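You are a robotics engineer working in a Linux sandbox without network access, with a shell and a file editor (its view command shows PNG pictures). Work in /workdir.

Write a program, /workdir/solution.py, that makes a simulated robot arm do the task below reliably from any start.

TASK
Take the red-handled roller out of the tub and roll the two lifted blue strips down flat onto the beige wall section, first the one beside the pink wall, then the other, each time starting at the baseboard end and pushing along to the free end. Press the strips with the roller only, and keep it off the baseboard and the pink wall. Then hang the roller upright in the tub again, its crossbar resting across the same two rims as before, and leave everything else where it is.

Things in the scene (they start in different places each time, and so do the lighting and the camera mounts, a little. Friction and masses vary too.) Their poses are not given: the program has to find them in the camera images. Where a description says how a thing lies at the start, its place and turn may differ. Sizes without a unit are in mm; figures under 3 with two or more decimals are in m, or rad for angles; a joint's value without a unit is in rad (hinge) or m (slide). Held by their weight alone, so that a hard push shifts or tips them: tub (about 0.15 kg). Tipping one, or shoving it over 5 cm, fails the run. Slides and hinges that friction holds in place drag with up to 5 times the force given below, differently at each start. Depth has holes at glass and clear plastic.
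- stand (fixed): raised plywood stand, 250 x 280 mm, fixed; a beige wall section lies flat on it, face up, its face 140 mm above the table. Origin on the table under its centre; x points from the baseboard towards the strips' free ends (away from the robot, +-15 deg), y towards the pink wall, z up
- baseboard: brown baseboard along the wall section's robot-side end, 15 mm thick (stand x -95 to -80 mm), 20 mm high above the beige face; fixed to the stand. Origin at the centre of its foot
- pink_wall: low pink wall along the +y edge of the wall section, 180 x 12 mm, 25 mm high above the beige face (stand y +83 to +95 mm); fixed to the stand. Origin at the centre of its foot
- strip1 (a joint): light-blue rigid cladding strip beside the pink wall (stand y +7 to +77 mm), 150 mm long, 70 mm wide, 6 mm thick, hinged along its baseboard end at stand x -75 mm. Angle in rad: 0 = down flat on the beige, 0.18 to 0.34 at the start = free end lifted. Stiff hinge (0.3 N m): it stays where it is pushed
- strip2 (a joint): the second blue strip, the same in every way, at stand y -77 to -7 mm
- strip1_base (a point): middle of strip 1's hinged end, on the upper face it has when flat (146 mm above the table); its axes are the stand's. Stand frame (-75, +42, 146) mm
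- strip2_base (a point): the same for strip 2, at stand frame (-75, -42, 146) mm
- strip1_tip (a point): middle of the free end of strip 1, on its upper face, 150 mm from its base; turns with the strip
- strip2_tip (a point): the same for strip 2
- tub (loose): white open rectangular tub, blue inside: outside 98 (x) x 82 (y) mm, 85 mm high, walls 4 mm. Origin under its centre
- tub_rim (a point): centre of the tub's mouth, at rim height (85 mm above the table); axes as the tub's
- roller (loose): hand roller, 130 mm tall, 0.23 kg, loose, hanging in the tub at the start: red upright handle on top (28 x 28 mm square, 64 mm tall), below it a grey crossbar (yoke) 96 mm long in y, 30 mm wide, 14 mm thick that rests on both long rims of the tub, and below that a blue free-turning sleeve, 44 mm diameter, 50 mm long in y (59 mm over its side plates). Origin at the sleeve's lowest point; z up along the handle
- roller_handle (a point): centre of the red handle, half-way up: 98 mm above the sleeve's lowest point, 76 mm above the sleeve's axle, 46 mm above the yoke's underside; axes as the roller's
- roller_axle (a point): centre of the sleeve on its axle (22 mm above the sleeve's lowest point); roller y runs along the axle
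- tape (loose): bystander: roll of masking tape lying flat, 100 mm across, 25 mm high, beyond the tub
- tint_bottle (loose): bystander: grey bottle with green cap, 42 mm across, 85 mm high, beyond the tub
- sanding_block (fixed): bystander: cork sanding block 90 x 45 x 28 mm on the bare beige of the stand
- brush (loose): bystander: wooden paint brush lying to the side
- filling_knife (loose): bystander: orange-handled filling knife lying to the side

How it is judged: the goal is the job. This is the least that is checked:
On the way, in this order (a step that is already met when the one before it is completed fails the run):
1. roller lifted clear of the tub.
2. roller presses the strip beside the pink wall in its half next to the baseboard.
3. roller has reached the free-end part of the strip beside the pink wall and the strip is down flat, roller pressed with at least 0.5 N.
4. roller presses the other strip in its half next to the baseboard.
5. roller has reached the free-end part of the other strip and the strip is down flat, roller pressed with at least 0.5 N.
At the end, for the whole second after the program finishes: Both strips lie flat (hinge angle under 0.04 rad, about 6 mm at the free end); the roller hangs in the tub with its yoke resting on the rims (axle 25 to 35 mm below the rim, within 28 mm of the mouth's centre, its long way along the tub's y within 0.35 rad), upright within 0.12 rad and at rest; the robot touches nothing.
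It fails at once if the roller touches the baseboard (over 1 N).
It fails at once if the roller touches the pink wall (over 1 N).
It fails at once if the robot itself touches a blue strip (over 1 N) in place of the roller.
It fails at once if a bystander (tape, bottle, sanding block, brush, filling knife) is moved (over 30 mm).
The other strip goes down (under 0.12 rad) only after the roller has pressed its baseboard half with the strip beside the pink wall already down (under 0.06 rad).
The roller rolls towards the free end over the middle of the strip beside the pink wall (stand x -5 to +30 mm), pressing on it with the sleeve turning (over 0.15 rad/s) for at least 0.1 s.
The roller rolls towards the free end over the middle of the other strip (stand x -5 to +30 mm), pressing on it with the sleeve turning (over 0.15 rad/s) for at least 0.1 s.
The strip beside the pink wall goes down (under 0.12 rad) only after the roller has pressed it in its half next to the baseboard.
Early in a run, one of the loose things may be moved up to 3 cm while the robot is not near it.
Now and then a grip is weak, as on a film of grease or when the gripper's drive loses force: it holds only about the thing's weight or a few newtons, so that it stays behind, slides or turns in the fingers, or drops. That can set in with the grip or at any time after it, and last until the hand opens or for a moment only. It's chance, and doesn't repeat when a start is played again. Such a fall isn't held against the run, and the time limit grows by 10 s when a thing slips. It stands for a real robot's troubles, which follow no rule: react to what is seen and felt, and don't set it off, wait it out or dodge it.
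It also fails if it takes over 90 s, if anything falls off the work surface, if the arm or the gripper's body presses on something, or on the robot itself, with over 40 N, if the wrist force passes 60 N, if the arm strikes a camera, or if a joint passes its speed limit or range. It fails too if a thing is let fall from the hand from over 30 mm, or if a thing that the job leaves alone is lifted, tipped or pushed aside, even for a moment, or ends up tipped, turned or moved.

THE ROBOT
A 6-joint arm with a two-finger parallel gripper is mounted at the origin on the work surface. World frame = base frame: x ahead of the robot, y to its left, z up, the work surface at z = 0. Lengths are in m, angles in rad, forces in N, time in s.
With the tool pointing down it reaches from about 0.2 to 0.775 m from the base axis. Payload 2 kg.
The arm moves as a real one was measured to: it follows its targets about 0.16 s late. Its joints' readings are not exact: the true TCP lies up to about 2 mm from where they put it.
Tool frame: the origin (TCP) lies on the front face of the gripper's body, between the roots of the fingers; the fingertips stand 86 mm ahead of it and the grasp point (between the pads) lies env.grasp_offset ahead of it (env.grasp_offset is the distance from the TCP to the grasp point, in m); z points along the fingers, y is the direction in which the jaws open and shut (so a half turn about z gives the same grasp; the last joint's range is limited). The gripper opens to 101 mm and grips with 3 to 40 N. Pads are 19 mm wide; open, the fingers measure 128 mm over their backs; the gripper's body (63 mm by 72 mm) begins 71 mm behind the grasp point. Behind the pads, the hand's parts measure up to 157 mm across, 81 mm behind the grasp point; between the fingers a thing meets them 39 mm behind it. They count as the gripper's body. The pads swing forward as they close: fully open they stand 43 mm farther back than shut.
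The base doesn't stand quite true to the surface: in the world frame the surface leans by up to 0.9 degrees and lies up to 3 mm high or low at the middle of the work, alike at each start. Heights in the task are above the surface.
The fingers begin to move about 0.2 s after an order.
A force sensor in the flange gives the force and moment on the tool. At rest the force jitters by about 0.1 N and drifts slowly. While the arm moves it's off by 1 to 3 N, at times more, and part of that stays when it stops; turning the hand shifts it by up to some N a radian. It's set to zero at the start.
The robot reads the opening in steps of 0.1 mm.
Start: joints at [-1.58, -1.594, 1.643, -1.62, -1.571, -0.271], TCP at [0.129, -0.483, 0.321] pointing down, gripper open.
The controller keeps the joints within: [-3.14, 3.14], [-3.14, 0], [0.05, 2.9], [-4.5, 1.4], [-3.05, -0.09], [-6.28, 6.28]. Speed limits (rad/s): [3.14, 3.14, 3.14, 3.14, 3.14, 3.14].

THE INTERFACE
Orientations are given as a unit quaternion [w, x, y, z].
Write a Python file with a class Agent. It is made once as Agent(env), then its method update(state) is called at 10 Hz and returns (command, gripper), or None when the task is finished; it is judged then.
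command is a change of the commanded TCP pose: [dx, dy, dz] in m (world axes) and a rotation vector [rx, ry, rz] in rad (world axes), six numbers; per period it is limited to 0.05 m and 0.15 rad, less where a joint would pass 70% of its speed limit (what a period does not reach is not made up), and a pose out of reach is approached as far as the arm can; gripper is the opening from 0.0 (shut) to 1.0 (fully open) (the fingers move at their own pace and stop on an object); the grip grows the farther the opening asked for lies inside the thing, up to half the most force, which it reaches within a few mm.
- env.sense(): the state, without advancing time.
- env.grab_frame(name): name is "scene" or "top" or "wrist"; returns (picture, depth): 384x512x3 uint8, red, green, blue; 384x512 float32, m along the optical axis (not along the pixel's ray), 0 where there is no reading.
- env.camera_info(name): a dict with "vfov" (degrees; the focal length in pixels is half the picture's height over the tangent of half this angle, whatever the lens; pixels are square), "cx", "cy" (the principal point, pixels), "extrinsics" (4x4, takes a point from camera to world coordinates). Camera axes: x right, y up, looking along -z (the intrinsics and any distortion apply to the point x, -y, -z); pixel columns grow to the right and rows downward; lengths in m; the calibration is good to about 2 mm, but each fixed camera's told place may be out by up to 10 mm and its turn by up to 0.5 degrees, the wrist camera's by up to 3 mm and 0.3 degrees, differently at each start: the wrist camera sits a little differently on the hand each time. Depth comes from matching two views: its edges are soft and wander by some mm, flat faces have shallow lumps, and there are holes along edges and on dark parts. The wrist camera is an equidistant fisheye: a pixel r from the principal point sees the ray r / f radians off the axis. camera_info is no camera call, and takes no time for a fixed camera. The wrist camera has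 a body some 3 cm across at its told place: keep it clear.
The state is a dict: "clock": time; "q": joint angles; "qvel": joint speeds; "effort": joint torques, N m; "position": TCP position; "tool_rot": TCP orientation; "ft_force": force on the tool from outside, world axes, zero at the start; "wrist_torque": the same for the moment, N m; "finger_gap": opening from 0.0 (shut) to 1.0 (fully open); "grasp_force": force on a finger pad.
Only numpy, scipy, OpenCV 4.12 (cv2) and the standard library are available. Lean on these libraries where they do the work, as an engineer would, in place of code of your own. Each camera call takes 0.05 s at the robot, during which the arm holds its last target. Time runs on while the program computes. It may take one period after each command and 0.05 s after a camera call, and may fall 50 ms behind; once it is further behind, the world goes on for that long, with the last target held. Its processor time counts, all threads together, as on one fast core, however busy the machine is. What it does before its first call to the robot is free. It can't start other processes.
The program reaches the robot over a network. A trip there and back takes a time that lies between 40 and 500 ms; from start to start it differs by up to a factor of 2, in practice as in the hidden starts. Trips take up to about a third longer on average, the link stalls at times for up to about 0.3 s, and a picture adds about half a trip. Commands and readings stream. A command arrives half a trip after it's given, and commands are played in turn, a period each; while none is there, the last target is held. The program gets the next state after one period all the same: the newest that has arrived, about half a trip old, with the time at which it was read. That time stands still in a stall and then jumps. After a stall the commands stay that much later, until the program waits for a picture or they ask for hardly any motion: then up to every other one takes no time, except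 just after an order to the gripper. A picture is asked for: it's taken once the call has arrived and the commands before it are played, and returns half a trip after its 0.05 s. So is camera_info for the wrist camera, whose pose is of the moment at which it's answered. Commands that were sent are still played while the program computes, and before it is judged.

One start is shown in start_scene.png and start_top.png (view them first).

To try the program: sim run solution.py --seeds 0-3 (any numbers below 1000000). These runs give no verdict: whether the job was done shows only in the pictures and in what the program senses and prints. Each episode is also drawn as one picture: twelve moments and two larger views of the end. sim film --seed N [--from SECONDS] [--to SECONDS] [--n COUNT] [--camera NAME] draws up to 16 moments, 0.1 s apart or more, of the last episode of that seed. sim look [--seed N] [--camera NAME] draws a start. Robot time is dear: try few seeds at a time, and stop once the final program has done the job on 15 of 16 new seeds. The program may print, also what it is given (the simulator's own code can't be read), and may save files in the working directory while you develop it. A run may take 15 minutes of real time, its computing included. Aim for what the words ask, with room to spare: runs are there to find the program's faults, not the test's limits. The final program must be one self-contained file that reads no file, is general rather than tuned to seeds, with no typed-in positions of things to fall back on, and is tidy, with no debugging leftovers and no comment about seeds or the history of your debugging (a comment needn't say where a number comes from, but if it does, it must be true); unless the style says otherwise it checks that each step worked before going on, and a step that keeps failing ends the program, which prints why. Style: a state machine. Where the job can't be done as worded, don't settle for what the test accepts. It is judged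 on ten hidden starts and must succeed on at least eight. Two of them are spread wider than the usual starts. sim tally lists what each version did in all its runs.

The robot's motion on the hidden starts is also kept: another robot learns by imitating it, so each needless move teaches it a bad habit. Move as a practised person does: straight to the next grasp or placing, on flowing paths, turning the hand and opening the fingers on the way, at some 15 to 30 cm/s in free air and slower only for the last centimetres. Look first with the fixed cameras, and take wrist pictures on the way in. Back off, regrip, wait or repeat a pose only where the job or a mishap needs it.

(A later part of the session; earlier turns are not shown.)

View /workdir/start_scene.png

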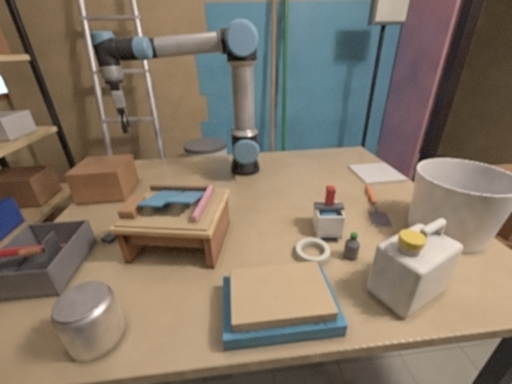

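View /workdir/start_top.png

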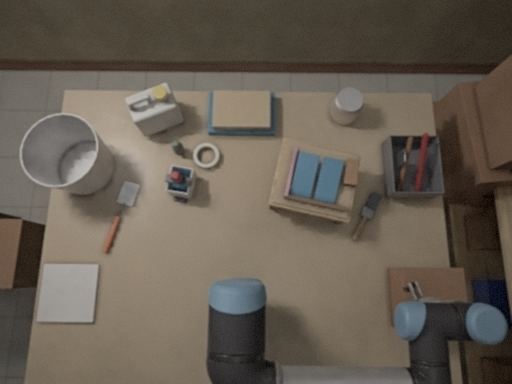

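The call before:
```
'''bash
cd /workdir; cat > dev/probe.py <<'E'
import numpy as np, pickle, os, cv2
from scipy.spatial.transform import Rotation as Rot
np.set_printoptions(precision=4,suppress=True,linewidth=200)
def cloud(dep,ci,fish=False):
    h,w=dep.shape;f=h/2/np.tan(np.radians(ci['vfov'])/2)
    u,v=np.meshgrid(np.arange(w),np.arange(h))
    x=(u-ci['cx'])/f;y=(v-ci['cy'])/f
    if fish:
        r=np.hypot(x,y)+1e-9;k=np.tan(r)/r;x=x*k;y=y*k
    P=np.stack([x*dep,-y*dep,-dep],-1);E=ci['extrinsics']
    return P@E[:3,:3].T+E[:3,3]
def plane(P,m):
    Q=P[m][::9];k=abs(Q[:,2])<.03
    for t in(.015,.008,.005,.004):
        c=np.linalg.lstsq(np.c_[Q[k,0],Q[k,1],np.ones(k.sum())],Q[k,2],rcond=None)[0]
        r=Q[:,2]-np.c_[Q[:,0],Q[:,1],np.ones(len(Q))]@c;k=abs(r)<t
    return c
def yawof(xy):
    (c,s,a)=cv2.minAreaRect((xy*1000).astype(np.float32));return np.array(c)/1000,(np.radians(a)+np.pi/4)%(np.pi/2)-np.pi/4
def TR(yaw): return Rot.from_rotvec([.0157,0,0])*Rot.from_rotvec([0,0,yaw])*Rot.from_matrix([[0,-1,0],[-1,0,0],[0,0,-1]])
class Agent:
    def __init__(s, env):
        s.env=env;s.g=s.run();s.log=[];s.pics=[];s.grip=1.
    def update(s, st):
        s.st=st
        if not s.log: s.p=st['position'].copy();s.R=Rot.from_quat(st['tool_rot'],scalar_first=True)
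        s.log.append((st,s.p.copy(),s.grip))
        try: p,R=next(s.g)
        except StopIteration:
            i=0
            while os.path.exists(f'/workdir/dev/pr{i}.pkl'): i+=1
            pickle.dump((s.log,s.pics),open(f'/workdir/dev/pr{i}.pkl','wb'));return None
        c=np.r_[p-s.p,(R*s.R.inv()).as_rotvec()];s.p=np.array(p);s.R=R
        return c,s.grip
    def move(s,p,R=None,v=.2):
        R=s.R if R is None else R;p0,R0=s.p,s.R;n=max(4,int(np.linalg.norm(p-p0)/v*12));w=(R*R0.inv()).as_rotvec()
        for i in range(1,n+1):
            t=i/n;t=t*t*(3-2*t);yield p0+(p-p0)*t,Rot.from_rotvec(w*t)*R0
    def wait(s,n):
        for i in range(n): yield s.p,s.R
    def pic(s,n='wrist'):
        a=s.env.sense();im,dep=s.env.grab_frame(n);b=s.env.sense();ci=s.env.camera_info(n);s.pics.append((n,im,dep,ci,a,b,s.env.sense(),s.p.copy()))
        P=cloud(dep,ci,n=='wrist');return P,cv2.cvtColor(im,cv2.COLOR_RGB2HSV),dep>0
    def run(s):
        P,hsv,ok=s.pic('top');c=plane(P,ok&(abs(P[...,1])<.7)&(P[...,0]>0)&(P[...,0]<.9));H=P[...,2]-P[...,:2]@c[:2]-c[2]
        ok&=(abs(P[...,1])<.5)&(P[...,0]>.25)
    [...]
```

View /workdir/dev/o.png

```text
seed 0: ran (37.9 s)
  peaks (forces smoothed over 0.04 s; joint_speed as a share of its limit): {'wrist_N': 18.68, 'joint_speed': 0.31}
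  printed:
    [ 0.5123 -0.0974  0.1681] 0.6120530746232178 [0.5483 0.2768] -0.21730542283497734
    [ 0.5145 -0.1008] 0.1659089028554627
seed 1: ran (35.67 s)
  peaks (forces smoothed over 0.04 s; joint_speed as a share of its limit): {'wrist_N': 18.5, 'joint_speed': 0.23}
  printed:
    [0.4979 0.1591 0.1611] 0.3106543123378396 [ 0.4473 -0.273 ] 0.17567836742903287
    [0.5177 0.1546] 0.16743530426877853
seed 0 drawn, picture: /workdir/pics/film_12_0.png
seed 1 drawn, picture: /workdir/pics/film_12_1.png
2 run
film_12_0.png
film_12_1.png
2.25 [ 391.2 -219.4  320.4] [ 328.4 -283.6  320.6] [-2.6 -0.1  0.8] [-0.01  0.12 -0.01] 0.65 0.649 0.0
2.35 [ 407.7 -202.7  320.3] [ 346.2 -265.7  320.5] [-2.6 -0.4 -1.1] [-0.03  0.09 -0.  ] 0.65 0.649 0.0
2.45 [ 423.5 -186.8  320.3] [ 363.8 -247.9  320.5] [-3.3  1.1 -0.5] [-0.01  0.12  0.02] 0.65 0.649 0.0
2.55 [ 438.5 -171.7  320.2] [ 381.1 -230.5  320.5] [-3.  -0.  -0.3] [-0.01  0.09  0.02] 0.65 0.649 0.0
2.64 [ 452.5 -157.6  320.2] [ 396.5 -215.   320.4] [-2.8  0.1 -0.2] [0.01 0.08 0.01] 0.65 0.649 0.0
2.75 [ 465.4 -144.6  320.1] [ 414.  -197.3  320.4] [-3.1  0.9 -0.9] [-0.03  0.11  0.  ] 0.65 0.649 0.0
2.85 [ 477.  -132.9  320.1] [ 429.4 -181.7  320.4] [-3.4 -1.1  0.3] [-0.03  0.12 -0.  ] 0.65 0.649 0.0
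2.95 [ 487.2 -122.7  320.1] [ 443.9 -167.   320.3] [-3.3  0.3  0.9] [0.01 0.11 0.01] 0.65 0.649 0.0
3.05 [ 495.9 -113.9  320.1] [ 457.4 -153.3  320.3] [-3.1 -0.8  0.2] [-0.01  0.08  0.01] 0.65 0.649 0.0
3.15 [ 502.9 -106.9  320. ] [ 469.6 -140.8  320.2] [-3.8  0.2 -0.8] [-0.02  0.13  0.01] 0.65 0.649 0.0
3.25 [ 508.  -101.7  320. ] [ 480.6 -129.7  320.2] [-3.9 -0.2  0.5] [-0.02  0.13  0.01] 0.65 0.649 0.0
3.35 [511.2 -98.5 320. ] [ 490.2 -120.   320.1] [-4.6 -1.1  0.2] [-0.02  0.13  0.01] 0.65 0.649 0.0
3.44 [512.3 -97.4 320. ] [ 497.5 -112.5  320.1] [-4.8  0.2  0.5] [-0.01  0.13  0.02] 0.65 0.649 0.0
4.09 [512.3 -97.4 320. ] [512.3 -97.4 320. ] [-5.   0.2 -0.1] [-0.03  0.16  0.02] 0.65 0.649 0.0
4.20 [512.3 -97.4 320. ] [512.3 -97.4 320. ] [-5.   0.1  0.1] [-0.03  0.15  0.01] 0.65 0.649 0.0
4.29 [512.3 -97.4 320. ] [512.3 -97.4 320. ] [-5.1  0.1 -0.2] [-0.02  0.15  0.02] 0.65 0.649 0.0
4.94 [512.4 -97.4 318.1] [512.3 -97.4 320. ] [-4.8  0.   0. ] [-0.03  0.17  0.01] 0.65 0.649 0.0
5.04 [512.5 -97.6 312.8] [512.3 -97.4 320. ] [-5.1 -0.3 -0.1] [-0.03  0.17  0.01] 0.65 0.649 0.0
5.14 [512.6 -97.8 304.7] [512.4 -97.4 319.7] [-5.2 -0.3 -0.5] [-0.04  0.16  0.02] 0.65 0.649 0.0
5.24 [512.8 -98.2 294.5] [512.4 -97.4 318.5] [-4.7 -0.3  0.6] [-0.03  0.16  0.02] 0.65 0.649 0.0
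5.34 [513.1 -98.5 282.7] [512.5 -97.6 315. ] [-4.7  0.6  0.5] [-0.01  0.16  0.03] 0.65 0.649 0.0
5.43 [513.3 -98.9 270.1] [512.6 -97.7 309.3] [-4.3 -0.5  0.4] [-0.06  0.14 -0.  ] 0.65 0.649 0.0
5.54 [513.6 -99.3 257.1] [512.9 -98.  300. ] [-4.3  0.2  0.7] [-0.02  0.15  0.  ] 0.65 0.649 0.0
5.64 [513.8 -99.7 244.4] [513.1 -98.4 289.3] [-5.1  0.2  0.3] [-0.02  0.16  0.01] 0.65 0.649 0.0
5.74 [ 514.  -100.1  232.6] [513.4 -98.8 277.4] [-3.9  0.1  1.6] [-0.01  0.13  0.02] 0.65 0.649 0.0
5.84 [ 514.2 -100.4  222.4] [513.6 -99.2 264.8] [-3.2 -0.2  0.1] [-0.01  0.12  0.02] 0.65 0.649 0.0
5.93 [ 514.4 -100.6  214.3] [513.8 -99.5 253.2] [-3.4  0.6  0.7] [-0.02  0.14  0.03] 0.65 0.649 0.0
6.04 [ 514.5 -100.8  209. ] [514.1 -99.9 239.9] [-4.1 -0.   0.7] [-0.03  0.15  0.01] 0.65 0.649 0.0
6.13 [ 514.5 -100.8  207.1] [ 514.2 -100.2  229.9] [-5.  -0.4 -0.1] [-0.03  0.14  0.01] 0.65 0.649 0.0
6.23 [ 514.5 -100.8  207.1] [ 514.3 -100.5  220.6] [-5.  -0.5 -0. ] [-0.05  0.15  0.02] 0.65 0.649 0.0
6.34 [ 514.5 -100.8  207.1] [ 514.4 -100.7  213.1] [-4.1  0.6  0.1] [-0.01  0.13  0.03] 0.65 0.649 0.0
6.43 [ 514.5 -100.8  207.1] [ 514.5 -100.8  209.5] [-4.6  0.1  0.3] [-0.02  0.13  0.02] 0.65 0.649 0.0
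7.08 [ 514.5 -100.8  207.1] [ 514.5 -100.9  207.1] [-4.4  0.7  0.2] [-0.01  0.15  0.03] 0 0.649 0.0
7.18 [ 514.5 -100.8  207.1] [ 514.5 -100.8  207.1] [-4.9  0.9  0.5] [-0.02  0.15  0.03] 0 0.649 0.0
7.28 [ 514.5 -100.8  207.1] [ 514.5 -100.9  207.1] [-4.5  0.9  0.5] [-0.    0.15  0.01] 0 0.649 0.0
7.39 [ 514.5 -100.8  207.1] [ 514.5 -100.9  207.1] [-4.6  0.7  0.5] [-0.02  0.14  0.01] 0 0.645 0.0
7.47 [ 514.5 -100.8  207.1] [ 514.5 -100.9  207.1] [-4.4  0.7 -0.1] [-0.01  0.13  0.02] 0 0.547 0.0
7.59 [ 514.5 -100.8  207.1] [ 514.5 -100.9  207.1] [-4.8  1.   1.5] [-0.1   0.38  0.01] 0 0.401 0.8
7.67 [ 514.5 -100.8  207.1] [ 514.7 -100.9  207.4] [-4.7  1.   2.8] [ 0.03  0.29 -0.  ] 0 0.328 16.3
7.78 [ 514.5 -100.8  207.1] [ 514.7 -100.9  207.3] [-4.3  0.9  2.6] [-0.02  0.19 -0.  ] 0 0.328 16.4
7.89 [ 514.5 -100.8  207.1] [ 514.6 -100.9  207.3] [-4.2  0.8  3. ] [-0.02  0.18 -0.02] 0 0.328 16.4
7.99 [ 514.5 -100.8  207.1] [ 514.6 -100.9  207.3] [-4.3  0.7  2.9] [-0.01  0.18 -0.02] 0 0.328 16.4
8.09 [ 514.5 -100.8  207.1] [ 514.6 -100.9  207.3] [-4.3  1.   3.1] [-0.03  0.2  -0.02] 0 0.328 16.4
8.19 [ 514.5 -100.8  207.1] [ 514.6 -100.9  207.3] [-4.2  0.9  3.2] [-0.02  0.18 -0.03] 0 0.328 16.4
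8.29 [ 514.5 -100.8  207.1] [ 514.6 -100.9  207.3] [-4.3  0.9  2.9] [-0.    0.18 -0.01] 0 0.328 16.4
8.38 [ 514.5 -100.8  207.1] [ 514.6 -100.9  207.3] [-4.4  1.   3. ] [-0.02  0.18 -0.02] 0 0.328 16.4
9.03 [ 514.5 -100.8  217.5] [ 514.6 -100.9  207.3] [-4.3  0.8  3.1] [-0.03  0.18 -0.01] 0 0.328 16.4
9.13 [ 514.5 -100.8  242.3] [ 514.6 -100.9  207.3] [-4.4  0.9  3. ] [ 0.01  0.19 -0.  ] 0 0.328 16.4
9.23 [ 514.5 -100.8  271.9] [ 514.4 -100.8  207.9] [-4.8  0.8 -3.7] [-0.02  0.2   0.02] 0 0.327 17.2
9.34 [ 514.5 -100.8  296.7] [ 514.3 -100.7  215.9] [-3.1  0.8 -5. ] [-0.01  0.13  0.02] 0 0.327 17.2
9.44 [ 514.5 -100.8  307.1] [ 514.7 -100.9  234.4] [-4.7  1.2 -2.9] [-0.02  0.16  0.03] 0 0.327 17.2
9.53 [ 514.5 -100.8  307.1] [ 515.1 -101.1  256.9] [-3.5  0.2 -3.4] [-0.06  0.12  0.02] 0 0.327 17.2
9.64 [ 514.5 -100.8  307.1] [ 515.2 -101.1  282.4] [-2.6 -1.7 -1.1] [-0.07  0.11  0.  ] 0 0.327 17.2
9.74 [ 514.5 -100.8  307.1] [ 515.  -101.1  298.1] [-4.3  0.5 -1.7] [-0.02  0.14  0.03] 0 0.327 17.2
10.38 [ 514.5 -100.8  316.9] [ 514.5 -100.8  306.9] [-4.2 -0.  -2.4] [-0.05  0.14  0.02] 0 0.327 17.2
10.47 [ 514.5 -100.8  340.3] [ 514.5 -100.8  306.9] [-4.2  0.1 -2.3] [-0.04  0.15  0.02] 0 0.327 17.2
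10.57 [ 514.5 -100.8  368.2] [ 514.4 -100.8  307.9] [-4.2 -0.4 -3.4] [-0.05  0.13  0.01] 0 0.327 17.2
10.66 [ 514.5 -100.8  391.5] [ 514.4 -100.8  313.1] [-3.1 -0.9 -4.1] [-0.06  0.12 -0.  ] 0 0.327 17.2
10.78 [ 514.5 -100.8  401.3] [ 514.6 -100.9  329.7] [-5.5 -0.5 -3.5] [-0.05  0.16  0.01] 0 0.327 17.2
10.87 [514.6 -98.9 401.3] [ 515.  -101.1  350.7] [-5.6 -0.8 -3.3] [-0.04  0.15  0.01] 0 0.327 17.2
10.97 [514.7 -93.1 401.3] [ 515.1 -101.1  374.4] [-3.4  0.5 -2.2] [-0.04  0.11  0.02] 0 0.327 17.2
11.07 [514.9 -84.  401.3] [ 515.  -100.9  391.9] [-4.9  0.2 -2.9] [-0.08  0.17  0.01] 0 0.327 17.2
11.16 [515.1 -71.7 401.3] [514.8 -99.9 397.7] [-5.1  0.3 -3.3] [-0.12  0.18  0.01] 0 0.327 17.2
11.28 [515.4 -56.7 401.3] [514.7 -95.5 400.3] [-5.6 -0.7 -2.9] [-0.16  0.19  0.03] 0 0.327 17.2
11.37 [515.7 -39.3 401.3] [514.8 -89.1 400.8] [-4.7 -1.3 -2.4] [-0.16  0.15  0.01] 0 0.327 17.2
11.47 [516.1 -19.7 401.3] [515.  -79.1 401. ] [-4.4 -0.9 -4.2] [-0.15  0.15  0.02] 0 0.327 17.2
11.57 [516.5   1.7 401.3] [515.4 -66.1 401.1] [-3.8 -0.3 -3.4] [-0.14  0.12  0.01] 0 0.327 17.2
11.67 [517.   24.5 401.3] [515.7 -50.4 401.1] [-3.2 -1.4 -2.5] [-0.12  0.11  0.02] 0 0.327 17.2
11.78 [517.4  48.5 401.3] [516.2 -30.8 401.1] [-2.5 -0.8 -2.3] [-0.1   0.09  0.01] 0 0.327 17.2
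11.86 [517.9  73.3 401.3] [516.6 -14.1 401.1] [-3.5 -0.9 -2.4] [-0.1   0.09  0.02] 0 0.327 17.2
11.97 [518.4  98.5 401.3] [517.1   9.3 401.1] [-1.9 -0.7 -3.6] [-0.1   0.07  0.  ] 0 0.327 17.2
12.07 [518.9 124.  401.3] [517.6  32.3 401.1] [-0.6 -0.7 -3.1] [-0.09  0.02 -0.  ] 0 0.327 17.2
12.18 [519.4 149.3 401.3] [518.2  58.5 401.1] [-0.6 -0.3 -3.9] [-0.08  0.04 -0.01] 0 0.327 17.2
12.28 [519.9 174.  401.3] [518.7  83.3 401.1] [-0.9  1.3 -2.5] [-0.05  0.02  0.  ] 0 0.327 17.2
12.38 [520.4 198.  401.3] [519.2 108.5 401.2] [-0.1 -0.2 -3.3] [-0.07 -0.01 -0.01] 0 0.327 17.2
12.47 [520.8 220.8 401.3] [519.7 133.7 401.2] [ 0.4  0.1 -1.5] [-0.08 -0.07 -0.01] 0 0.327 17.2
12.57 [521.2 242.2 401.3] [520.1 156.6 401.2] [ 1.5  1.6 -2.5] [-0.04 -0.07 -0.01] 0 0.327 17.2
12.68 [521.6 261.8 401.3] [520.6 183.  401.2] [ 1.1 -1.1 -2.9] [-0.04 -0.06 -0.01] 0 0.327 17.2
12.77 [521.9 279.2 401.3] [521.  204.5 401.2] [ 2.1 -0.5 -2.8] [-0.01 -0.11  0.  ] 0 0.327 17.2
12.88 [522.2 294.3 401.3] [521.4 228.6 401.2] [ 2.2 -1.  -2.7] [-0.05 -0.1  -0.02] 0 0.327 17.2
12.97 [522.5 306.5 401.3] [521.7 247.5 401.2] [ 3.9 -1.6 -1.3] [-0.04 -0.12  0.  ] 0 0.327 17.2
13.07 [522.6 315.6 401.3] [522.  266.3 401.2] [ 4.3 -0.4 -2.3] [-0.01 -0.14 -0.  ] 0 0.327 17.2
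13.17 [522.8 321.4 401.3] [522.2 282.9 401.1] [ 2.6 -1.5 -1.9] [-0.02 -0.11 -0.01] 0 0.327 17.2
13.28 [522.8 323.4 401.3] [522.5 298.  401.1] [ 3.8 -1.9 -3.7] [-0.06 -0.16 -0.  ] 0 0.327 17.2
13.37 [522.8 323.4 401.3] [522.6 308.2 401.1] [ 4.5 -1.4 -3. ] [-0.03 -0.16  0.01] 0 0.327 17.2
13.47 [522.8 323.4 401.3] [522.7 316.7 401.1] [ 3.8 -1.5 -2.3] [-0.03 -0.16  0.01] 0 0.327 17.2
13.57 [522.8 323.4 401.3] [522.7 321.  401. ] [ 4.8 -2.6 -3. ] [-0.07 -0.17 -0.  ] 0 0.327 17.1
14.22 [522.8 323.4 394.3] [522.8 323.3 401.1] [ 4.8 -2.3 -2.8] [-0.12 -0.19 -0.01] 0 0.327 17.2
14.32 [522.8 323.4 378.8] [522.8 323.4 401.1] [ 5.  -2.4 -2.9] [-0.13 -0.18  0.01] 0 0.327 17.2
14.42 [522.8 323.4 363.4] [522.8 323.4 400.3] [ 5.  -2.5 -1.8] [-0.14 -0.18  0.01] 0 0.327 17.2
14.53 [522.8 323.4 356.3] [522.9 323.4 394.9] [ 4.6 -1.8 -0.6] [-0.11 -0.18 -0.  ] 0 0.327 17.2
14.61 [522.8 323.4 356.3] [523.  323.4 385.8] [ 5.2 -2.6 -1.3] [-0.12 -0.19  0.01] 0 0.327 17.2
14.72 [522.8 323.4 356.3] [522.9 323.4 370.5] [ 4.3 -2.9 -2.7] [-0.13 -0.16 -0.  ] 0 0.327 17.2
14.81 [522.8 323.4 356.3] [522.8 323.4 362.5] [ 4.9 -1.6 -1.8] [-0.12 -0.19 -0.01] 0 0.327 17.2
15.46 [522.8 323.4 354.3] [522.7 323.3 356.1] [ 4.4 -2.1 -1.8] [-0.12 -0.15  0.  ] 0 0.327 17.2
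15.54 [522.8 323.4 349.8] [522.7 323.3 356.1] [ 4.2 -2.2 -1.9] [-0.13 -0.16 -0.01] 0 0.327 17.2
15.64 [522.8 323.4 345.4] [522.8 323.3 355.9] [ 4.8 -2.2 -2.1] [-0.11 -0.17  0.01] 0 0.327 17.2
15.76 [522.8 323.4 343.3] [522.8 323.4 354.3] [ 5.5 -1.5 -2. ] [-0.1  -0.19  0.  ] 0 0.327 17.2
15.85 [522.8 323.4 343.3] [522.8 323.4 351.4] [ 3.9 -1.9 -1.9] [-0.11 -0.14  0.  ] 0 0.327 17.2
15.96 [522.8 323.4 343.3] [522.7 323.3 347.2] [ 4.8 -1.3 -2.6] [-0.1  -0.19 -0.  ] 0 0.327 17.2
16.06 [522.8 323.4 343.3] [522.7 323.3 344.6] [ 4.8 -2.2 -1.6] [-0.17 -0.11  0.01] 0 0.327 17.2
16.15 [522.8 323.4 343.3] [522.6 323.3 343.9] [ 1.5 -3.2  4.4] [-0.54  0.93  0.06] 0 0.328 17.2
16.25 [522.8 323.4 343.3] [522.6 323.4 343.7] [ 2.4 -2.6  3.7] [-0.26  0.64  0.05] 0 0.316 16.4
16.36 [522.8 323.4 342.8] [522.6 323.4 343.6] [ 2.1 -2.5  4.3] [-0.3   0.7   0.06] 0 0.316 16.4
16.40 [522.8 323.4 342.3] [522.6 323.4 343.6] [ 1.8 -2.7  4.2] [-0.3   0.73  0.05] 0 0.316 16.4
16.54 [522.8 323.4 341.8] [522.6 323.4 343.6] [ 1.8 -2.7  4.7] [-0.33  0.77  0.06] 0 0.316 16.4
16.66 [522.8 323.4 341.3] [522.6 323.3 343.4] [ 0.9 -3.3  6.6] [-0.59  1.11  0.07] 0 0.313 15.7
16.76 [522.8 323.4 340.8] [522.6 323.3 343.1] [ 0.4 -3.   7.4] [-0.54  1.27  0.09] 0 0.306 16.3
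16.86 [522.8 323.4 340.3] [522.6 323.3 342.7] [ 1.1 -3.2  6.8] [-0.54  1.15  0.08] 0 0.299 15.7
16.96 [522.8 323.4 339.8] [522.6 323.3 342.2] [ 1.6 -3.5  5.4] [-0.39  0.91  0.05] 0 0.292 16.5
17.06 [522.8 323.4 339.3] [522.6 323.4 341.8] [ 1.1 -3.3  9.1] [-0.41  1.27  0.05] 0 0.29 17.0
17.16 [522.8 323.4 338.8] [522.5 323.4 341.6] [-0.7 -3.9 13.1] [-0.61  1.89  0.07] 0 0.29 17.9
17.26 [522.8 323.4 338.3] [522.5 323.4 341.3] [-0.8 -4.  13.7] [-0.6   1.98  0.04] 0 0.29 18.1
17.36 [522.8 323.4 337.8] [522.5 323.4 340.8] [-0.8 -4.1 13.7] [-0.51  1.92  0.04] 0 0.29 18.2
17.46 [522.8 323.4 337.3] [522.5 323.5 340.4] [-0.7 -4.1 13.7] [-0.44  1.87  0.03] 0 0.29 18.2
17.56 [522.8 323.4 336.8] [522.5 323.5 339.9] [-0.8 -4.1 13.2] [-0.34  1.81  0.01] 0 0.29 18.2
17.66 [522.8 323.4 336.3] [522.6 323.5 339.5] [-0.9 -3.4 13.4] [-0.24  1.76  0.02] 0 0.29 18.3
17.75 [522.8 323.4 335.8] [522.6 323.5 339. ] [-0.7 -2.6 13.8] [-0.11  1.68  0.03] 0 0.29 18.3
17.86 [522.8 323.4 335.3] [522.6 323.6 338.5] [-0.2 -1.6 14. ] [-0.02  1.59  0.03] 0 0.29 18.3
17.95 [522.8 323.4 334.8] [522.6 323.6 338.1] [ 0.2 -1.5 14.8] [0.07 1.51 0.02] 0 0.29 18.3
18.06 [522.8 323.4 334.3] [522.6 323.6 337.6] [ 1.  -1.4 15.2] [0.18 1.4  0.02] 0 0.29 18.3
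18.16 [522.8 323.4 333.8] [522.7 323.7 337.1] [ 1.2 -1.1 15.4] [0.26 1.34 0.02] 0 0.29 18.4
18.24 [522.8 323.4 333.3] [522.7 323.7 336.8] [ 0.7 -1.4 15.2] [0.32 1.28 0.02] 0 0.29 18.4
18.35 [522.8 323.4 332.8] [522.7 323.7 336.3] [ 1.5 -1.5 15.5] [0.35 1.18 0.01] 0 0.29 18.4
18.46 [522.8 323.4 332.3] [522.7 323.7 335.7] [ 1.7 -1.3 16.3] [0.41 1.1  0.  ] 0 0.29 18.4
18.56 [522.8 323.4 331.8] [522.8 323.7 335.3] [ 1.5 -1.  16.9] [ 0.46  1.03 -0.01] 0 0.29 18.4
18.65 [522.8 323.4 331.3] [522.8 323.7 334.8] [ 1.9 -0.4 16.2] [ 0.52  0.97 -0.01] 0 0.29 18.4
18.76 [522.8 323.4 330.8] [522.8 323.8 334.3] [ 1.8 -0.3 16.6] [0.56 0.9  0.  ] 0 0.29 18.3
18.85 [522.8 323.4 330.3] [522.8 323.8 333.9] [ 2.3 -0.3 16.5] [ 0.6   0.82 -0.01] 0 0.29 18.3
18.96 [522.8 323.4 329.8] [522.9 323.8 333.4] [ 3.1 -0.7 16.8] [ 0.63  0.72 -0.01] 0 0.29 18.3
19.06 [522.8 323.4 329.3] [522.9 323.8 332.9] [ 3.2 -0.8 17. ] [ 0.65  0.63 -0.  ] 0 0.29 18.2
19.16 [522.8 323.4 328.8] [522.9 323.8 332.5] [ 3.2 -0.1 17.1] [ 0.7   0.55 -0.  ] 0 0.29 18.2
19.26 [522.8 323.4 328.3] [522.9 323.8 332. ] [ 3.3  0.4 17. ] [ 0.73  0.48 -0.01] 0 0.29 18.1
19.36 [522.8 323.4 327.8] [523.  323.8 331.5] [ 2.8 -0.1 16.3] [ 0.75  0.43 -0.03] 0 0.29 18.1
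19.45 [522.8 323.4 327.3] [523.  323.8 331.1] [ 3.2  0.3 17.2] [ 0.76  0.39 -0.01] 0 0.29 17.2
19.56 [522.8 323.4 326.8] [523.  323.8 330.6] [ 4.3  0.6 17.7] [ 0.78  0.3  -0.02] 0 0.29 17.1
19.66 [522.8 323.4 326.8] [523.  323.8 330.1] [ 3.9  1.3 18. ] [ 0.77  0.25 -0.01] 0 0.29 16.2
19.74 [522.8 323.4 326.8] [523.  323.8 329.7] [ 3.9  0.6 18.2] [ 0.74  0.2  -0.01] 0 0.29 14.6
19.86 [522.8 323.4 326.8] [523.1 323.8 329.1] [ 4.3  0.4 18. ] [ 0.71  0.11 -0.  ] 0 0.29 14.5
19.96 [522.8 323.4 326.8] [523.1 323.8 328.8] [ 4.2  0.6 18.2] [ 0.72  0.09 -0.  ] 0 0.29 14.5
20.06 [522.8 323.4 326.8] [523.1 323.8 328.8] [ 4.6  0.5 18.2] [ 0.74  0.06 -0.02] 0 0.29 14.5
20.16 [522.8 323.4 326.8] [523.1 323.8 328.7] [ 4.5  0.8 18.1] [ 0.74  0.05 -0.01] 0 0.29 14.5
20.24 [522.8 323.4 326.8] [523.1 323.8 328.7] [ 4.3  0.8 18.3] [ 0.73  0.05 -0.01] 0 0.29 14.5
20.35 [522.8 323.4 326.8] [523.1 323.8 328.7] [ 4.4  0.8 18.1] [ 0.73  0.05 -0.  ] 0 0.29 14.5
21.03 [524.7 322.9 327. ] [523.1 323.8 328.7] [ 4.5  0.8 18.1] [ 0.74  0.04 -0.01] 0 0.29 14.5
21.13 [526.7 322.5 327.1] [523.1 323.8 328.7] [ 4.4  0.7 17.9] [ 0.73  0.06 -0.01] 0 0.29 14.5
21.23 [528.6 322.1 327.2] [523.3 323.7 328.7] [ 4.2  0.6 18. ] [ 0.72  0.22 -0.01] 0 0.29 14.5
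21.33 [530.6 321.6 327.3] [524.4 323.4 328.8] [ 3.7  0.8 17.3] [ 0.66  0.27 -0.01] 0 0.29 14.6
21.43 [532.6 321.2 327.4] [526.1 323.  328.8] [ 3.7  0.9 15.9] [ 0.6   0.24 -0.  ] 0 0.29 14.7
21.53 [534.5 320.8 327.4] [528.  322.6 328.8] [ 3.   0.6 14.9] [ 0.51  0.25 -0.02] 0 0.29 14.8
21.63 [536.5 320.3 327.4] [529.9 322.1 328.9] [ 3.6 -0.4 13.5] [ 0.4   0.25 -0.02] 0 0.29 14.9
21.73 [538.4 319.9 327.3] [531.9 321.7 328.9] [ 3.7  0.1 13.5] [ 0.33  0.23 -0.01] 0 0.29 15.0
21.82 [540.4 319.5 327.2] [533.7 321.3 328.9] [ 4.2 -0.4 13.5] [ 0.25  0.22 -0.02] 0 0.29 15.1
21.93 [542.3 319.  327.1] [535.8 320.8 328.8] [ 3.5 -0.9 14.1] [ 0.15  0.21 -0.01] 0 0.29 15.2
22.03 [544.3 318.6 327. ] [537.7 320.3 328.7] [ 3.  -0.7 12.9] [ 0.09  0.22 -0.01] 0 0.29 15.3
22.13 [546.2 318.2 326.8] [539.7 319.8 328.5] [ 3.4 -1.5 11.6] [-0.02  0.21 -0.02] 0 0.29 15.4
22.23 [548.2 317.8 326.6] [541.6 319.4 328.4] [ 2.8 -1.3 11.7] [-0.1   0.22 -0.01] 0 0.29 15.4
22.33 [550.1 317.3 326.4] [543.6 318.9 328.2] [ 4.  -1.3 11.1] [-0.16  0.19 -0.  ] 0 0.288 15.5
22.43 [552.1 316.9 326.2] [545.3 318.5 328.1] [ 4.  -1.2 11. ] [-0.21  0.17 -0.01] 0 0.288 15.7
22.52 [554.  316.5 326. ] [547.2 318.1 327.9] [ 3.8 -1.8 10.4] [-0.3   0.17 -0.01] 0 0.288 15.7
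22.63 [556.  316.  325.7] [549.3 317.6 327.6] [ 3.2 -2.5  9.7] [-0.31  0.15 -0.01] 0 0.288 15.7
22.72 [557.9 315.6 325.4] [550.9 317.2 327.4] [ 4.  -2.6  9.2] [-0.35  0.13 -0.01] 0 0.287 15.9
22.83 [559.9 315.2 325.1] [553.2 316.7 327.1] [ 4.1 -1.2  9.6] [-0.3   0.09  0.  ] 0 0.287 16.0
22.93 [561.8 314.7 324.8] [555.1 316.3 326.8] [ 3.2 -1.5  9.1] [-0.4   0.13 -0.01] 0 0.287 16.0
23.02 [563.8 314.3 324.5] [556.9 315.9 326.6] [ 3.3 -2.9  9.2] [-0.42  0.09 -0.02] 0 0.287 16.0
23.12 [565.8 313.9 324.1] [558.9 315.4 326.2] [ 3.5 -2.9  9.4] [-0.43  0.05 -0.04] 0 0.287 15.7
23.23 [567.7 313.4 323.8] [561. 315. 326.] [ 3.2 -1.8 11.2] [-0.37  0.05 -0.  ] 0 0.285 15.7
23.32 [569.7 313.  323.6] [562.9 314.6 325.9] [ 3.6 -2.1 12.2] [-0.39  0.08  0.01] 0 0.285 15.7
23.43 [571.6 312.6 323.4] [565.  314.1 325.8] [ 3.3 -2.8 15. ] [-0.57  0.14 -0.01] 0 0.285 15.6
23.53 [573.6 312.1 323.4] [567.  313.6 325.7] [ 3.6 -2.7 15.8] [-0.58  0.11 -0.02] 0 0.285 14.8
23.62 [575.5 311.7 323.4] [568.6 313.2 325.6] [ 3.1 -4.4 16.6] [-0.74  0.2  -0.04] 0 0.285 15.1
23.73 [577.5 311.3 323.5] [570.9 312.7 325.5] [ 2.9 -4.8 18.2] [-0.8   0.22 -0.07] 0 0.285 14.5
23.81 [579.4 310.9 323.6] [572.4 312.4 325.5] [ 3.5 -4.  18.2] [-0.81  0.21 -0.02] 0 0.284 14.6
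23.93 [581.4 310.4 323.7] [574.7 311.8 325.5] [ 3.3 -4.5 17.9] [-0.88  0.24 -0.03] 0 0.284 14.6
24.03 [583.3 310.  323.8] [576.6 311.4 325.5] [ 3.3 -4.8 17.4] [-1.    0.24 -0.03] 0 0.284 14.6
24.06 [585.3 309.6 323.9] [577.1 311.3 325.5] [ 3.2 -4.8 16.8] [-1.02  0.27 -0.05] 0 0.284 14.6
24.06 [587.2 309.1 324. ] [577.1 311.3 325.5] [ 3.2 -4.8 16.8] [-1.02  0.27 -0.05] 0 0.284 14.6
24.32 [589.2 308.7 324. ] [582.  310.1 325.6] [ 3.2 -6.  17.4] [-1.24  0.28 -0.02] 0 0.284 14.8
24.43 [591.1 308.3 324.1] [583.2 309.8 325.6] [ 3.3 -5.9 16.8] [-1.15  0.24 -0.01] 0 0.284 14.9
24.53 [593.1 307.8 324.2] [583.9 309.7 325.6] [ 2.5 -5.3 15.9] [-1.13  0.31 -0.03] 0 0.284 15.1
24.62 [595.1 307.4 324.2] [585.3 309.3 325.6] [ 3.1 -4.9 15.5] [-1.2   0.31 -0.01] 0 0.284 15.0
24.73 [597.  307.  324.2] [587.2 308.9 325.6] [ 1.3 -5.4 15.1] [-1.25  0.36 -0.02] 0 0.284 15.1
24.83 [599.  306.5 324.2] [589.1 308.4 325.7] [ 2.5 -5.3 14.2] [-1.34  0.35  0.  ] 0 0.284 15.1
24.93 [600.9 306.1 324.1] [590.9 308.1 325.7] [ 2.4 -5.  13.8] [-1.23  0.3   0.02] 0 0.283 15.5
25.02 [602.9 305.7 324. ] [592.8 307.6 325.7] [ 3.3 -6.1 13. ] [-1.34  0.34  0.  ] 0 0.283 15.4
25.13 [604.8 305.2 323.9] [594.9 307.1 325.7] [ 3.4 -4.8 12.6] [-1.05  0.26  0.02] 0 0.283 15.4
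25.23 [606.8 304.8 323.7] [596.7 306.8 325.7] [ 2.8 -5.7 13.1] [-1.24  0.34  0.02] 0 0.283 15.4
25.33 [608.7 304.4 323.6] [598.8 306.3 325.7] [ 2.3 -4.9 13.4] [-1.16  0.31  0.03] 0 0.283 15.4
25.43 [610.7 304.  323.5] [600.6 305.9 325.7] [ 3.2 -5.5 13.8] [-1.29  0.3   0.04] 0 0.283 15.4
25.53 [612.6 303.5 323.4] [602.8 305.4 325.6] [ 2.4 -5.7 15.3] [-1.25  0.33  0.02] 0 0.283 15.5
25.62 [614.6 303.1 323.4] [604.6 305.  325.6] [ 2.7 -6.1 15.6] [-1.34  0.31  0.02] 0 0.283 15.5
25.73 [616.5 302.7 323.4] [606.7 304.6 325.6] [ 2.2 -5.3 17.2] [-1.31  0.33  0.03] 0 0.283 15.5
25.83 [618.5 302.2 323.4] [608.7 304.1 325.5] [ 2.9 -5.8 17.2] [-1.32  0.31 -0.01] 0 0.283 14.8
25.93 [620.4 301.8 323.5] [610.5 303.7 325.4] [ 2.8 -5.6 17.4] [-1.25  0.29  0.  ] 0 0.283 15.0
26.03 [620.4 301.8 323.5] [612.6 303.2 325.4] [ 2.9 -5.8 18.4] [-1.38  0.33  0.01] 0 0.283 14.9
26.13 [620.4 301.8 323.5] [614.5 302.8 325.4] [ 2.9 -6.4 17.2] [-1.4   0.35 -0.  ] 0 0.283 14.8
26.23 [620.4 301.8 323.5] [616.3 302.4 325.4] [ 2.2 -6.5 17. ] [-1.47  0.38  0.01] 0 0.283 14.8
26.33 [620.4 301.8 323.5] [618.5 301.9 325.4] [ 3.1 -6.  15.7] [-1.28  0.12  0.01] 0 0.283 14.9
26.42 [620.4 301.8 323.5] [619.8 301.7 325.4] [ 4.  -5.6 14.9] [-1.06 -0.3  -0.04] 0 0.281 15.1
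27.32 [620.4 301.8 332.9] [620.9 301.5 325.3] [ 4.6 -4.9 14.4] [-0.9  -0.5  -0.05] 0 0.281 15.3
27.42 [620.4 301.8 353.5] [620.9 301.5 325.3] [ 4.4 -5.  14.2] [-0.92 -0.5  -0.05] 0 0.281 15.3
27.52 [620.4 301.8 374.1] [620.8 301.5 325.8] [ 4.6 -3.8  4.1] [-0.7  -0.36 -0.03] 0 0.281 16.9
27.62 [620.4 301.8 383.5] [620.3 301.7 329.6] [ 4.1 -1.3 -4.8] [-0.08 -0.11  0.01] 0 0.28 18.2
27.73 [620.4 301.8 383.5] [620.6 301.8 344.8] [ 3.4 -2.1 -4.1] [-0.14 -0.14 -0.01] 0 0.28 18.1
27.82 [620.4 301.8 383.5] [620.8 301.9 361.6] [ 5.2 -1.2 -2.6] [-0.09 -0.17  0.01] 0 0.28 18.1
27.93 [620.4 301.8 383.5] [620.8 301.9 375.9] [ 4.2 -2.6 -2.3] [-0.1  -0.14  0.  ] 0 0.28 18.1
28.78 [619.9 299.8 383.5] [620.4 301.8 383.2] [ 4.8 -1.7 -3.2] [-0.1  -0.17  0.01] 0 0.28 18.1
28.88 [618.4 293.9 383.5] [620.4 301.8 383.2] [ 5.  -1.9 -3.1] [-0.11 -0.16  0.01] 0 0.28 18.1
28.97 [615.9 284.5 383.5] [620.4 301.7 383.2] [ 5.1 -1.5 -2.9] [-0.07 -0.19 -0.01] 0 0.28 18.2
29.08 [612.6 272.  383.5] [619.9 299.9 383.1] [ 4.7 -1.4 -2.7] [-0.04 -0.2   0.01] 0 0.28 18.2
29.18 [608.6 256.7 383.5] [618.8 295.6 383.1] [ 4.8 -1.3 -3.1] [ 0.01 -0.2   0.  ] 0 0.28 18.2
29.28 [603.9 238.9 383.5] [617.  288.5 383.2] [ 3.6 -1.1 -3.4] [ 0.02 -0.17  0.01] 0 0.28 18.2
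29.38 [598.7 219.  383.5] [614.3 278.2 383.2] [ 4.  -1.2 -3. ] [ 0.01 -0.15 -0.  ] 0 0.28 18.2
29.48 [593.  197.4 383.5] [610.9 264.8 383.2] [ 4.3 -0.2 -2.8] [-0.01 -0.17  0.01] 0 0.28 18.2
29.58 [586.9 174.4 383.5] [606.7 248.6 383.3] [ 2.5  0.3 -3.4] [ 0.   -0.13  0.  ] 0 0.28 18.2
29.68 [580.6 150.3 383.5] [602.4 231.7 383.4] [ 2.9  0.2 -3.3] [ 0.   -0.15  0.01] 0 0.28 18.2
29.77 [574.1 125.6 383.5] [597.1 211.4 383.4] [ 1.7  1.8 -2.2] [ 0.01 -0.09  0.  ] 0 0.28 18.2
29.88 [567.5 100.5 383.5] [590.9 187.5 383.4] [ 3.1  0.3 -3.3] [ 0.   -0.11  0.  ] 0 0.28 18.2
29.98 [560.9  75.4 383.5] [585.3 166.2 383.5] [ 3.5  1.7 -3.9] [-0.02 -0.1   0.  ] 0 0.28 18.2
30.07 [554.4  50.6 383.5] [579.  142.  383.5] [ 1.6  0.3 -2. ] [-0.03 -0.06  0.01] 0 0.28 18.2
30.15 [548.1  26.6 383.5] [574.1 123.5 383.5] [-0.3  0.3 -2.5] [-0.02 -0.04  0.01] 0 0.28 18.2
30.15 [542.    3.5 383.5] [574.1 123.5 383.5] [-0.3  0.3 -2.5] [-0.02 -0.04  0.01] 0 0.28 18.2
30.38 [536.3 -18.1 383.5] [559.6  68.5 383.4] [ 0.  -0.7 -3.9] [-0.46  0.09  0.01] 0 0.28 18.2
30.48 [531.1 -37.9 383.5] [555.9  55.5 383.4] [-0.4  1.2 -2.4] [-0.01 -0.02  0.  ] 0 0.28 18.2
30.58 [526.4 -55.7 383.5] [552.9  44.3 383.3] [ 0.2  1.2 -2.5] [ 0.22 -0.05  0.01] 0 0.28 18.2
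30.68 [522.4 -71.  383.5] [548.5  27.  383.3] [-1.7  0.9 -2. ] [0.06 0.01 0.02] 0 0.28 18.2
30.77 [519.1 -83.5 383.5] [543.    5.7 383.3] [-2.   2.2 -2.7] [-0.02  0.03  0.  ] 0 0.28 18.2
30.88 [516.6 -92.9 383.5] [536.9 -17.2 383.3] [-3.   0.4 -2.8] [-0.08  0.1   0.01] 0 0.28 18.2
30.98 [515.1 -98.8 383.5] [531.8 -36.8 383.3] [-2.6  0.7 -1.7] [-0.07  0.08  0.01] 0 0.28 18.2
31.07 [ 514.5 -100.8  383.5] [527.4 -53.  383.3] [-4.3  0.7 -2.6] [-0.07  0.14  0.01] 0 0.28 18.2
31.18 [ 514.5 -100.8  373.5] [523.3 -68.4 383.3] [-3.3  1.1 -3.2] [-0.08  0.11  0.03] 0 0.28 18.2
31.28 [ 514.5 -100.8  349.6] [519.7 -81.9 383.3] [-3.2  1.7 -3.3] [-0.11  0.1   0.02] 0 0.28 18.2
31.38 [ 514.5 -100.8  321. ] [517.2 -91.2 383.3] [-4.1  1.  -3.3] [-0.08  0.15  0.04] 0 0.28 18.2
31.48 [ 514.5 -100.8  297.1] [515.6 -97.  383.2] [-4.6  0.3 -1.5] [-0.09  0.17  0.03] 0 0.28 18.2
31.58 [ 514.5 -100.8  287.1] [515.  -99.7 380.1] [-4.8  0.4 -1.3] [-0.05  0.17  0.01] 0 0.28 18.2
31.68 [ 514.5 -100.8  287.1] [ 515.  -100.7  368.3] [-3.9  1.1 -1.1] [-0.04  0.14  0.03] 0 0.28 18.2
31.78 [ 514.5 -100.8  287.1] [ 515.1 -101.   346.9] [-2.8  0.9 -1.3] [-0.04  0.1   0.01] 0 0.28 18.2
31.82 [ 514.5 -100.8  287.1] [ 515.2 -101.1  338.6] [-3.   1.1 -1.8] [-0.03  0.13  0.02] 0 0.28 18.2
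32.65 [ 514.5 -100.8  286.2] [ 514.5 -100.8  286.9] [-4.5  0.4 -2. ] [-0.02  0.14  0.01] 0 0.28 18.2
32.77 [ 514.5 -100.8  283.7] [ 514.5 -100.8  286.9] [-4.3  0.5 -2.3] [-0.03  0.14  0.01] 0 0.28 18.2
32.86 [ 514.5 -100.8  279.7] [ 514.5 -100.8  286.8] [-4.8  0.7 -2. ] [-0.03  0.16  0.02] 0 0.28 18.2
32.97 [ 514.5 -100.8  274.6] [ 514.5 -100.8  286.1] [-4.8  0.2 -1.7] [-0.03  0.14  0.03] 0 0.28 18.2
33.07 [ 514.5 -100.8  268.6] [ 514.5 -100.8  284.1] [-4.5  0.6 -1.2] [-0.04  0.15  0.02] 0 0.28 18.2
33.17 [ 514.5 -100.8  261.8] [ 514.5 -100.8  280.9] [-3.5  0.8 -1.8] [-0.01  0.11  0.01] 0 0.28 18.2
33.27 [ 514.5 -100.8  254.6] [ 514.5 -100.8  276.6] [-3.1  0.7 -2. ] [-0.03  0.12  0.02] 0 0.28 18.2
33.37 [ 514.5 -100.8  247.1] [ 514.5 -100.8  271.2] [-3.8  0.  -1.4] [-0.02  0.11  0.02] 0 0.28 18.2
33.47 [ 514.5 -100.8  239.6] [ 514.5 -100.8  264.9] [-5.   0.8 -2. ] [-0.03  0.16  0.03] 0 0.28 18.2
33.56 [ 514.5 -100.8  232.4] [ 514.5 -100.8  258.5] [-3.7 -0.4 -2.2] [-0.04  0.12  0.03] 0 0.28 18.2
33.66 [ 514.5 -100.8  225.7] [ 514.5 -100.8  251.3] [-3.6 -0.1 -2. ] [-0.04  0.13  0.01] 0 0.28 18.2
33.77 [ 514.5 -100.8  219.6] [ 514.5 -100.8  243.3] [-3.3  0.1 -2.2] [-0.03  0.13  0.02] 0 0.28 18.2
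33.86 [ 514.5 -100.8  214.5] [ 514.5 -100.8  236.6] [-3.9 -0.  -1.4] [-0.03  0.16  0.03] 0 0.28 18.2
33.96 [ 514.5 -100.8  210.5] [ 514.5 -100.8  229.7] [-4.4  0.  -2.1] [-0.05  0.15  0.01] 0 0.28 18.2
34.07 [ 514.5 -100.8  208. ] [ 514.5 -100.8  222.8] [-4.3  0.5 -2.6] [-0.02  0.13  0.02] 0 0.28 18.2
34.17 [ 514.5 -100.8  207.1] [ 514.5 -100.8  217.2] [-4.5  0.2 -2.4] [-0.03  0.12  0.02] 0 0.28 18.2
34.27 [ 514.5 -100.8  207.1] [ 514.4 -100.8  212.8] [-3.8  0.1 -2.3] [-0.03  0.12  0.01] 0 0.28 18.2
34.36 [ 514.5 -100.8  207.1] [ 514.4 -100.8  209.8] [-2.9 -0.2 -2.5] [-0.05  0.1   0.01] 0 0.28 18.2
34.47 [ 514.5 -100.8  207.1] [ 514.4 -100.8  207.8] [-3.8 -0.2 -1.5] [-0.11  0.05  0.  ] 0 0.28 18.3
34.56 [ 514.5 -100.8  207.1] [ 514.5 -100.8  207.5] [-6.   0.8  5. ] [0.2  0.67 0.03] 0 0.28 18.7
34.66 [ 514.5 -100.8  207.1] [ 514.6 -100.9  207.5] [-5.9  0.9  6.5] [0.24 0.73 0.03] 0.65 0.28 18.7
34.77 [ 514.5 -100.8  207.1] [ 514.6 -100.9  207.5] [-5.9  1.   6.7] [0.24 0.74 0.03] 0.65 0.28 18.7
34.85 [ 514.5 -100.8  207.1] [ 514.6 -100.9  207.5] [-5.8  0.9  6.7] [0.26 0.77 0.02] 0.65 0.28 18.7
34.96 [ 514.5 -100.8  207.1] [ 514.6 -100.9  207.5] [-5.8  0.7  6.9] [0.25 0.77 0.04] 0.65 0.28 18.7
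35.06 [ 514.5 -100.8  207.1] [ 514.5 -100.8  207.2] [-4.4  0.4  1.1] [-0.01  0.15  0.03] 0.65 0.382 0.0
35.17 [ 514.5 -100.8  207.1] [ 514.5 -100.9  207.1] [-4.5  0.6  0.9] [-0.02  0.15  0.02] 0.65 0.518 0.0
35.26 [ 514.5 -100.8  207.1] [ 514.5 -100.9  207.1] [-4.4  0.4  1.2] [-0.01  0.15  0.03] 0.65 0.634 0.0
35.37 [ 514.5 -100.8  207.1] [ 514.5 -100.9  207.1] [-4.2  0.6  1. ] [-0.02  0.14  0.02] 0.65 0.649 0.0
35.47 [ 514.5 -100.8  207.1] [ 514.5 -100.8  207.1] [-4.5  0.2  0.9] [-0.02  0.14  0.02] 0.65 0.649 0.0
35.57 [ 514.5 -100.8  207.1] [ 514.5 -100.8  207.1] [-4.5  0.5  0.8] [-0.02  0.15  0.01] 0.65 0.649 0.0
35.66 [ 514.5 -100.8  219.6] [ 514.5 -100.9  207.1] [-4.3  0.5  0.8] [-0.02  0.14  0.02] 0.65 0.649 0.0
35.77 [ 514.5 -100.8  247.1] [ 514.5 -100.8  207.1] [-4.5  0.2  0.9] [-0.01  0.15  0.  ] 0.65 0.649 0.0
35.86 [ 514.5 -100.8  274.6] [ 514.5 -100.8  207.6] [-4.8  0.6 -0.4] [-0.03  0.17  0.03] 0.65 0.649 0.0
35.96 [ 514.5 -100.8  287.1] [ 514.4 -100.8  214.3] [-4.3  0.6 -1.2] [-0.02  0.15  0.02] 0.65 0.649 0.0
3.4417 3.8 3.9917 [-0.0148 -0.0152  0.0001] [-0.0007 -0.0008 -0.    ] [-0.0001 -0.0001 -0.    ]
4.2917 4.6333 4.8417 [0. 0. 0.] [ 0.  0. -0.] [ 0.  0. -0.]
6.4333 6.7917 6.975 [-0.      0.0001  0.0024] [ 0. -0.  0.] [-0. -0.  0.]
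8.3833 8.75 8.9333 [ 0.0001 -0.0001  0.0002] [ 0.0001 -0.0001  0.0002] [ 0.0001 -0.0001  0.0002]
9.7417 10.0917 10.275 [ 0.0004 -0.0002 -0.009 ] [-0.0001  0.     -0.0004] [-0.0001  0.     -0.0003]
13.575 13.925 14.125 [-0.0001 -0.0024 -0.0003] [-0.     -0.     -0.0003] [-0.     -0.     -0.0003]
14.8083 15.1667 15.3583 [0.     0.     0.0062] [-0.     -0.     -0.0002] [-0.     -0.     -0.0003]
20.35 20.7417 20.9333 [0.0003 0.0004 0.0019] [0.0003 0.0004 0.0019] [0.0003 0.0004 0.0019]
26.4167 26.825 27.225 [-0.0006 -0.0001  0.0019] [ 0.0005 -0.0003  0.0018] [ 0.0005 -0.0003  0.0018]
27.925 28.2667 28.6833 [ 0.0003  0.0001 -0.0076] [-0.     -0.     -0.0004] [-0.     -0.     -0.0003]
31.8167 32.3667 32.55 [ 0.0006 -0.0002  0.0515] [-0.0001  0.     -0.0001] [-0.0001  0.     -0.0002]
35.9583 36.325 36.5083 [-0.0001  0.     -0.0729] [ 0.0004 -0.0002 -0.0054] [ 0.0001 -0.     -0.0006]
```

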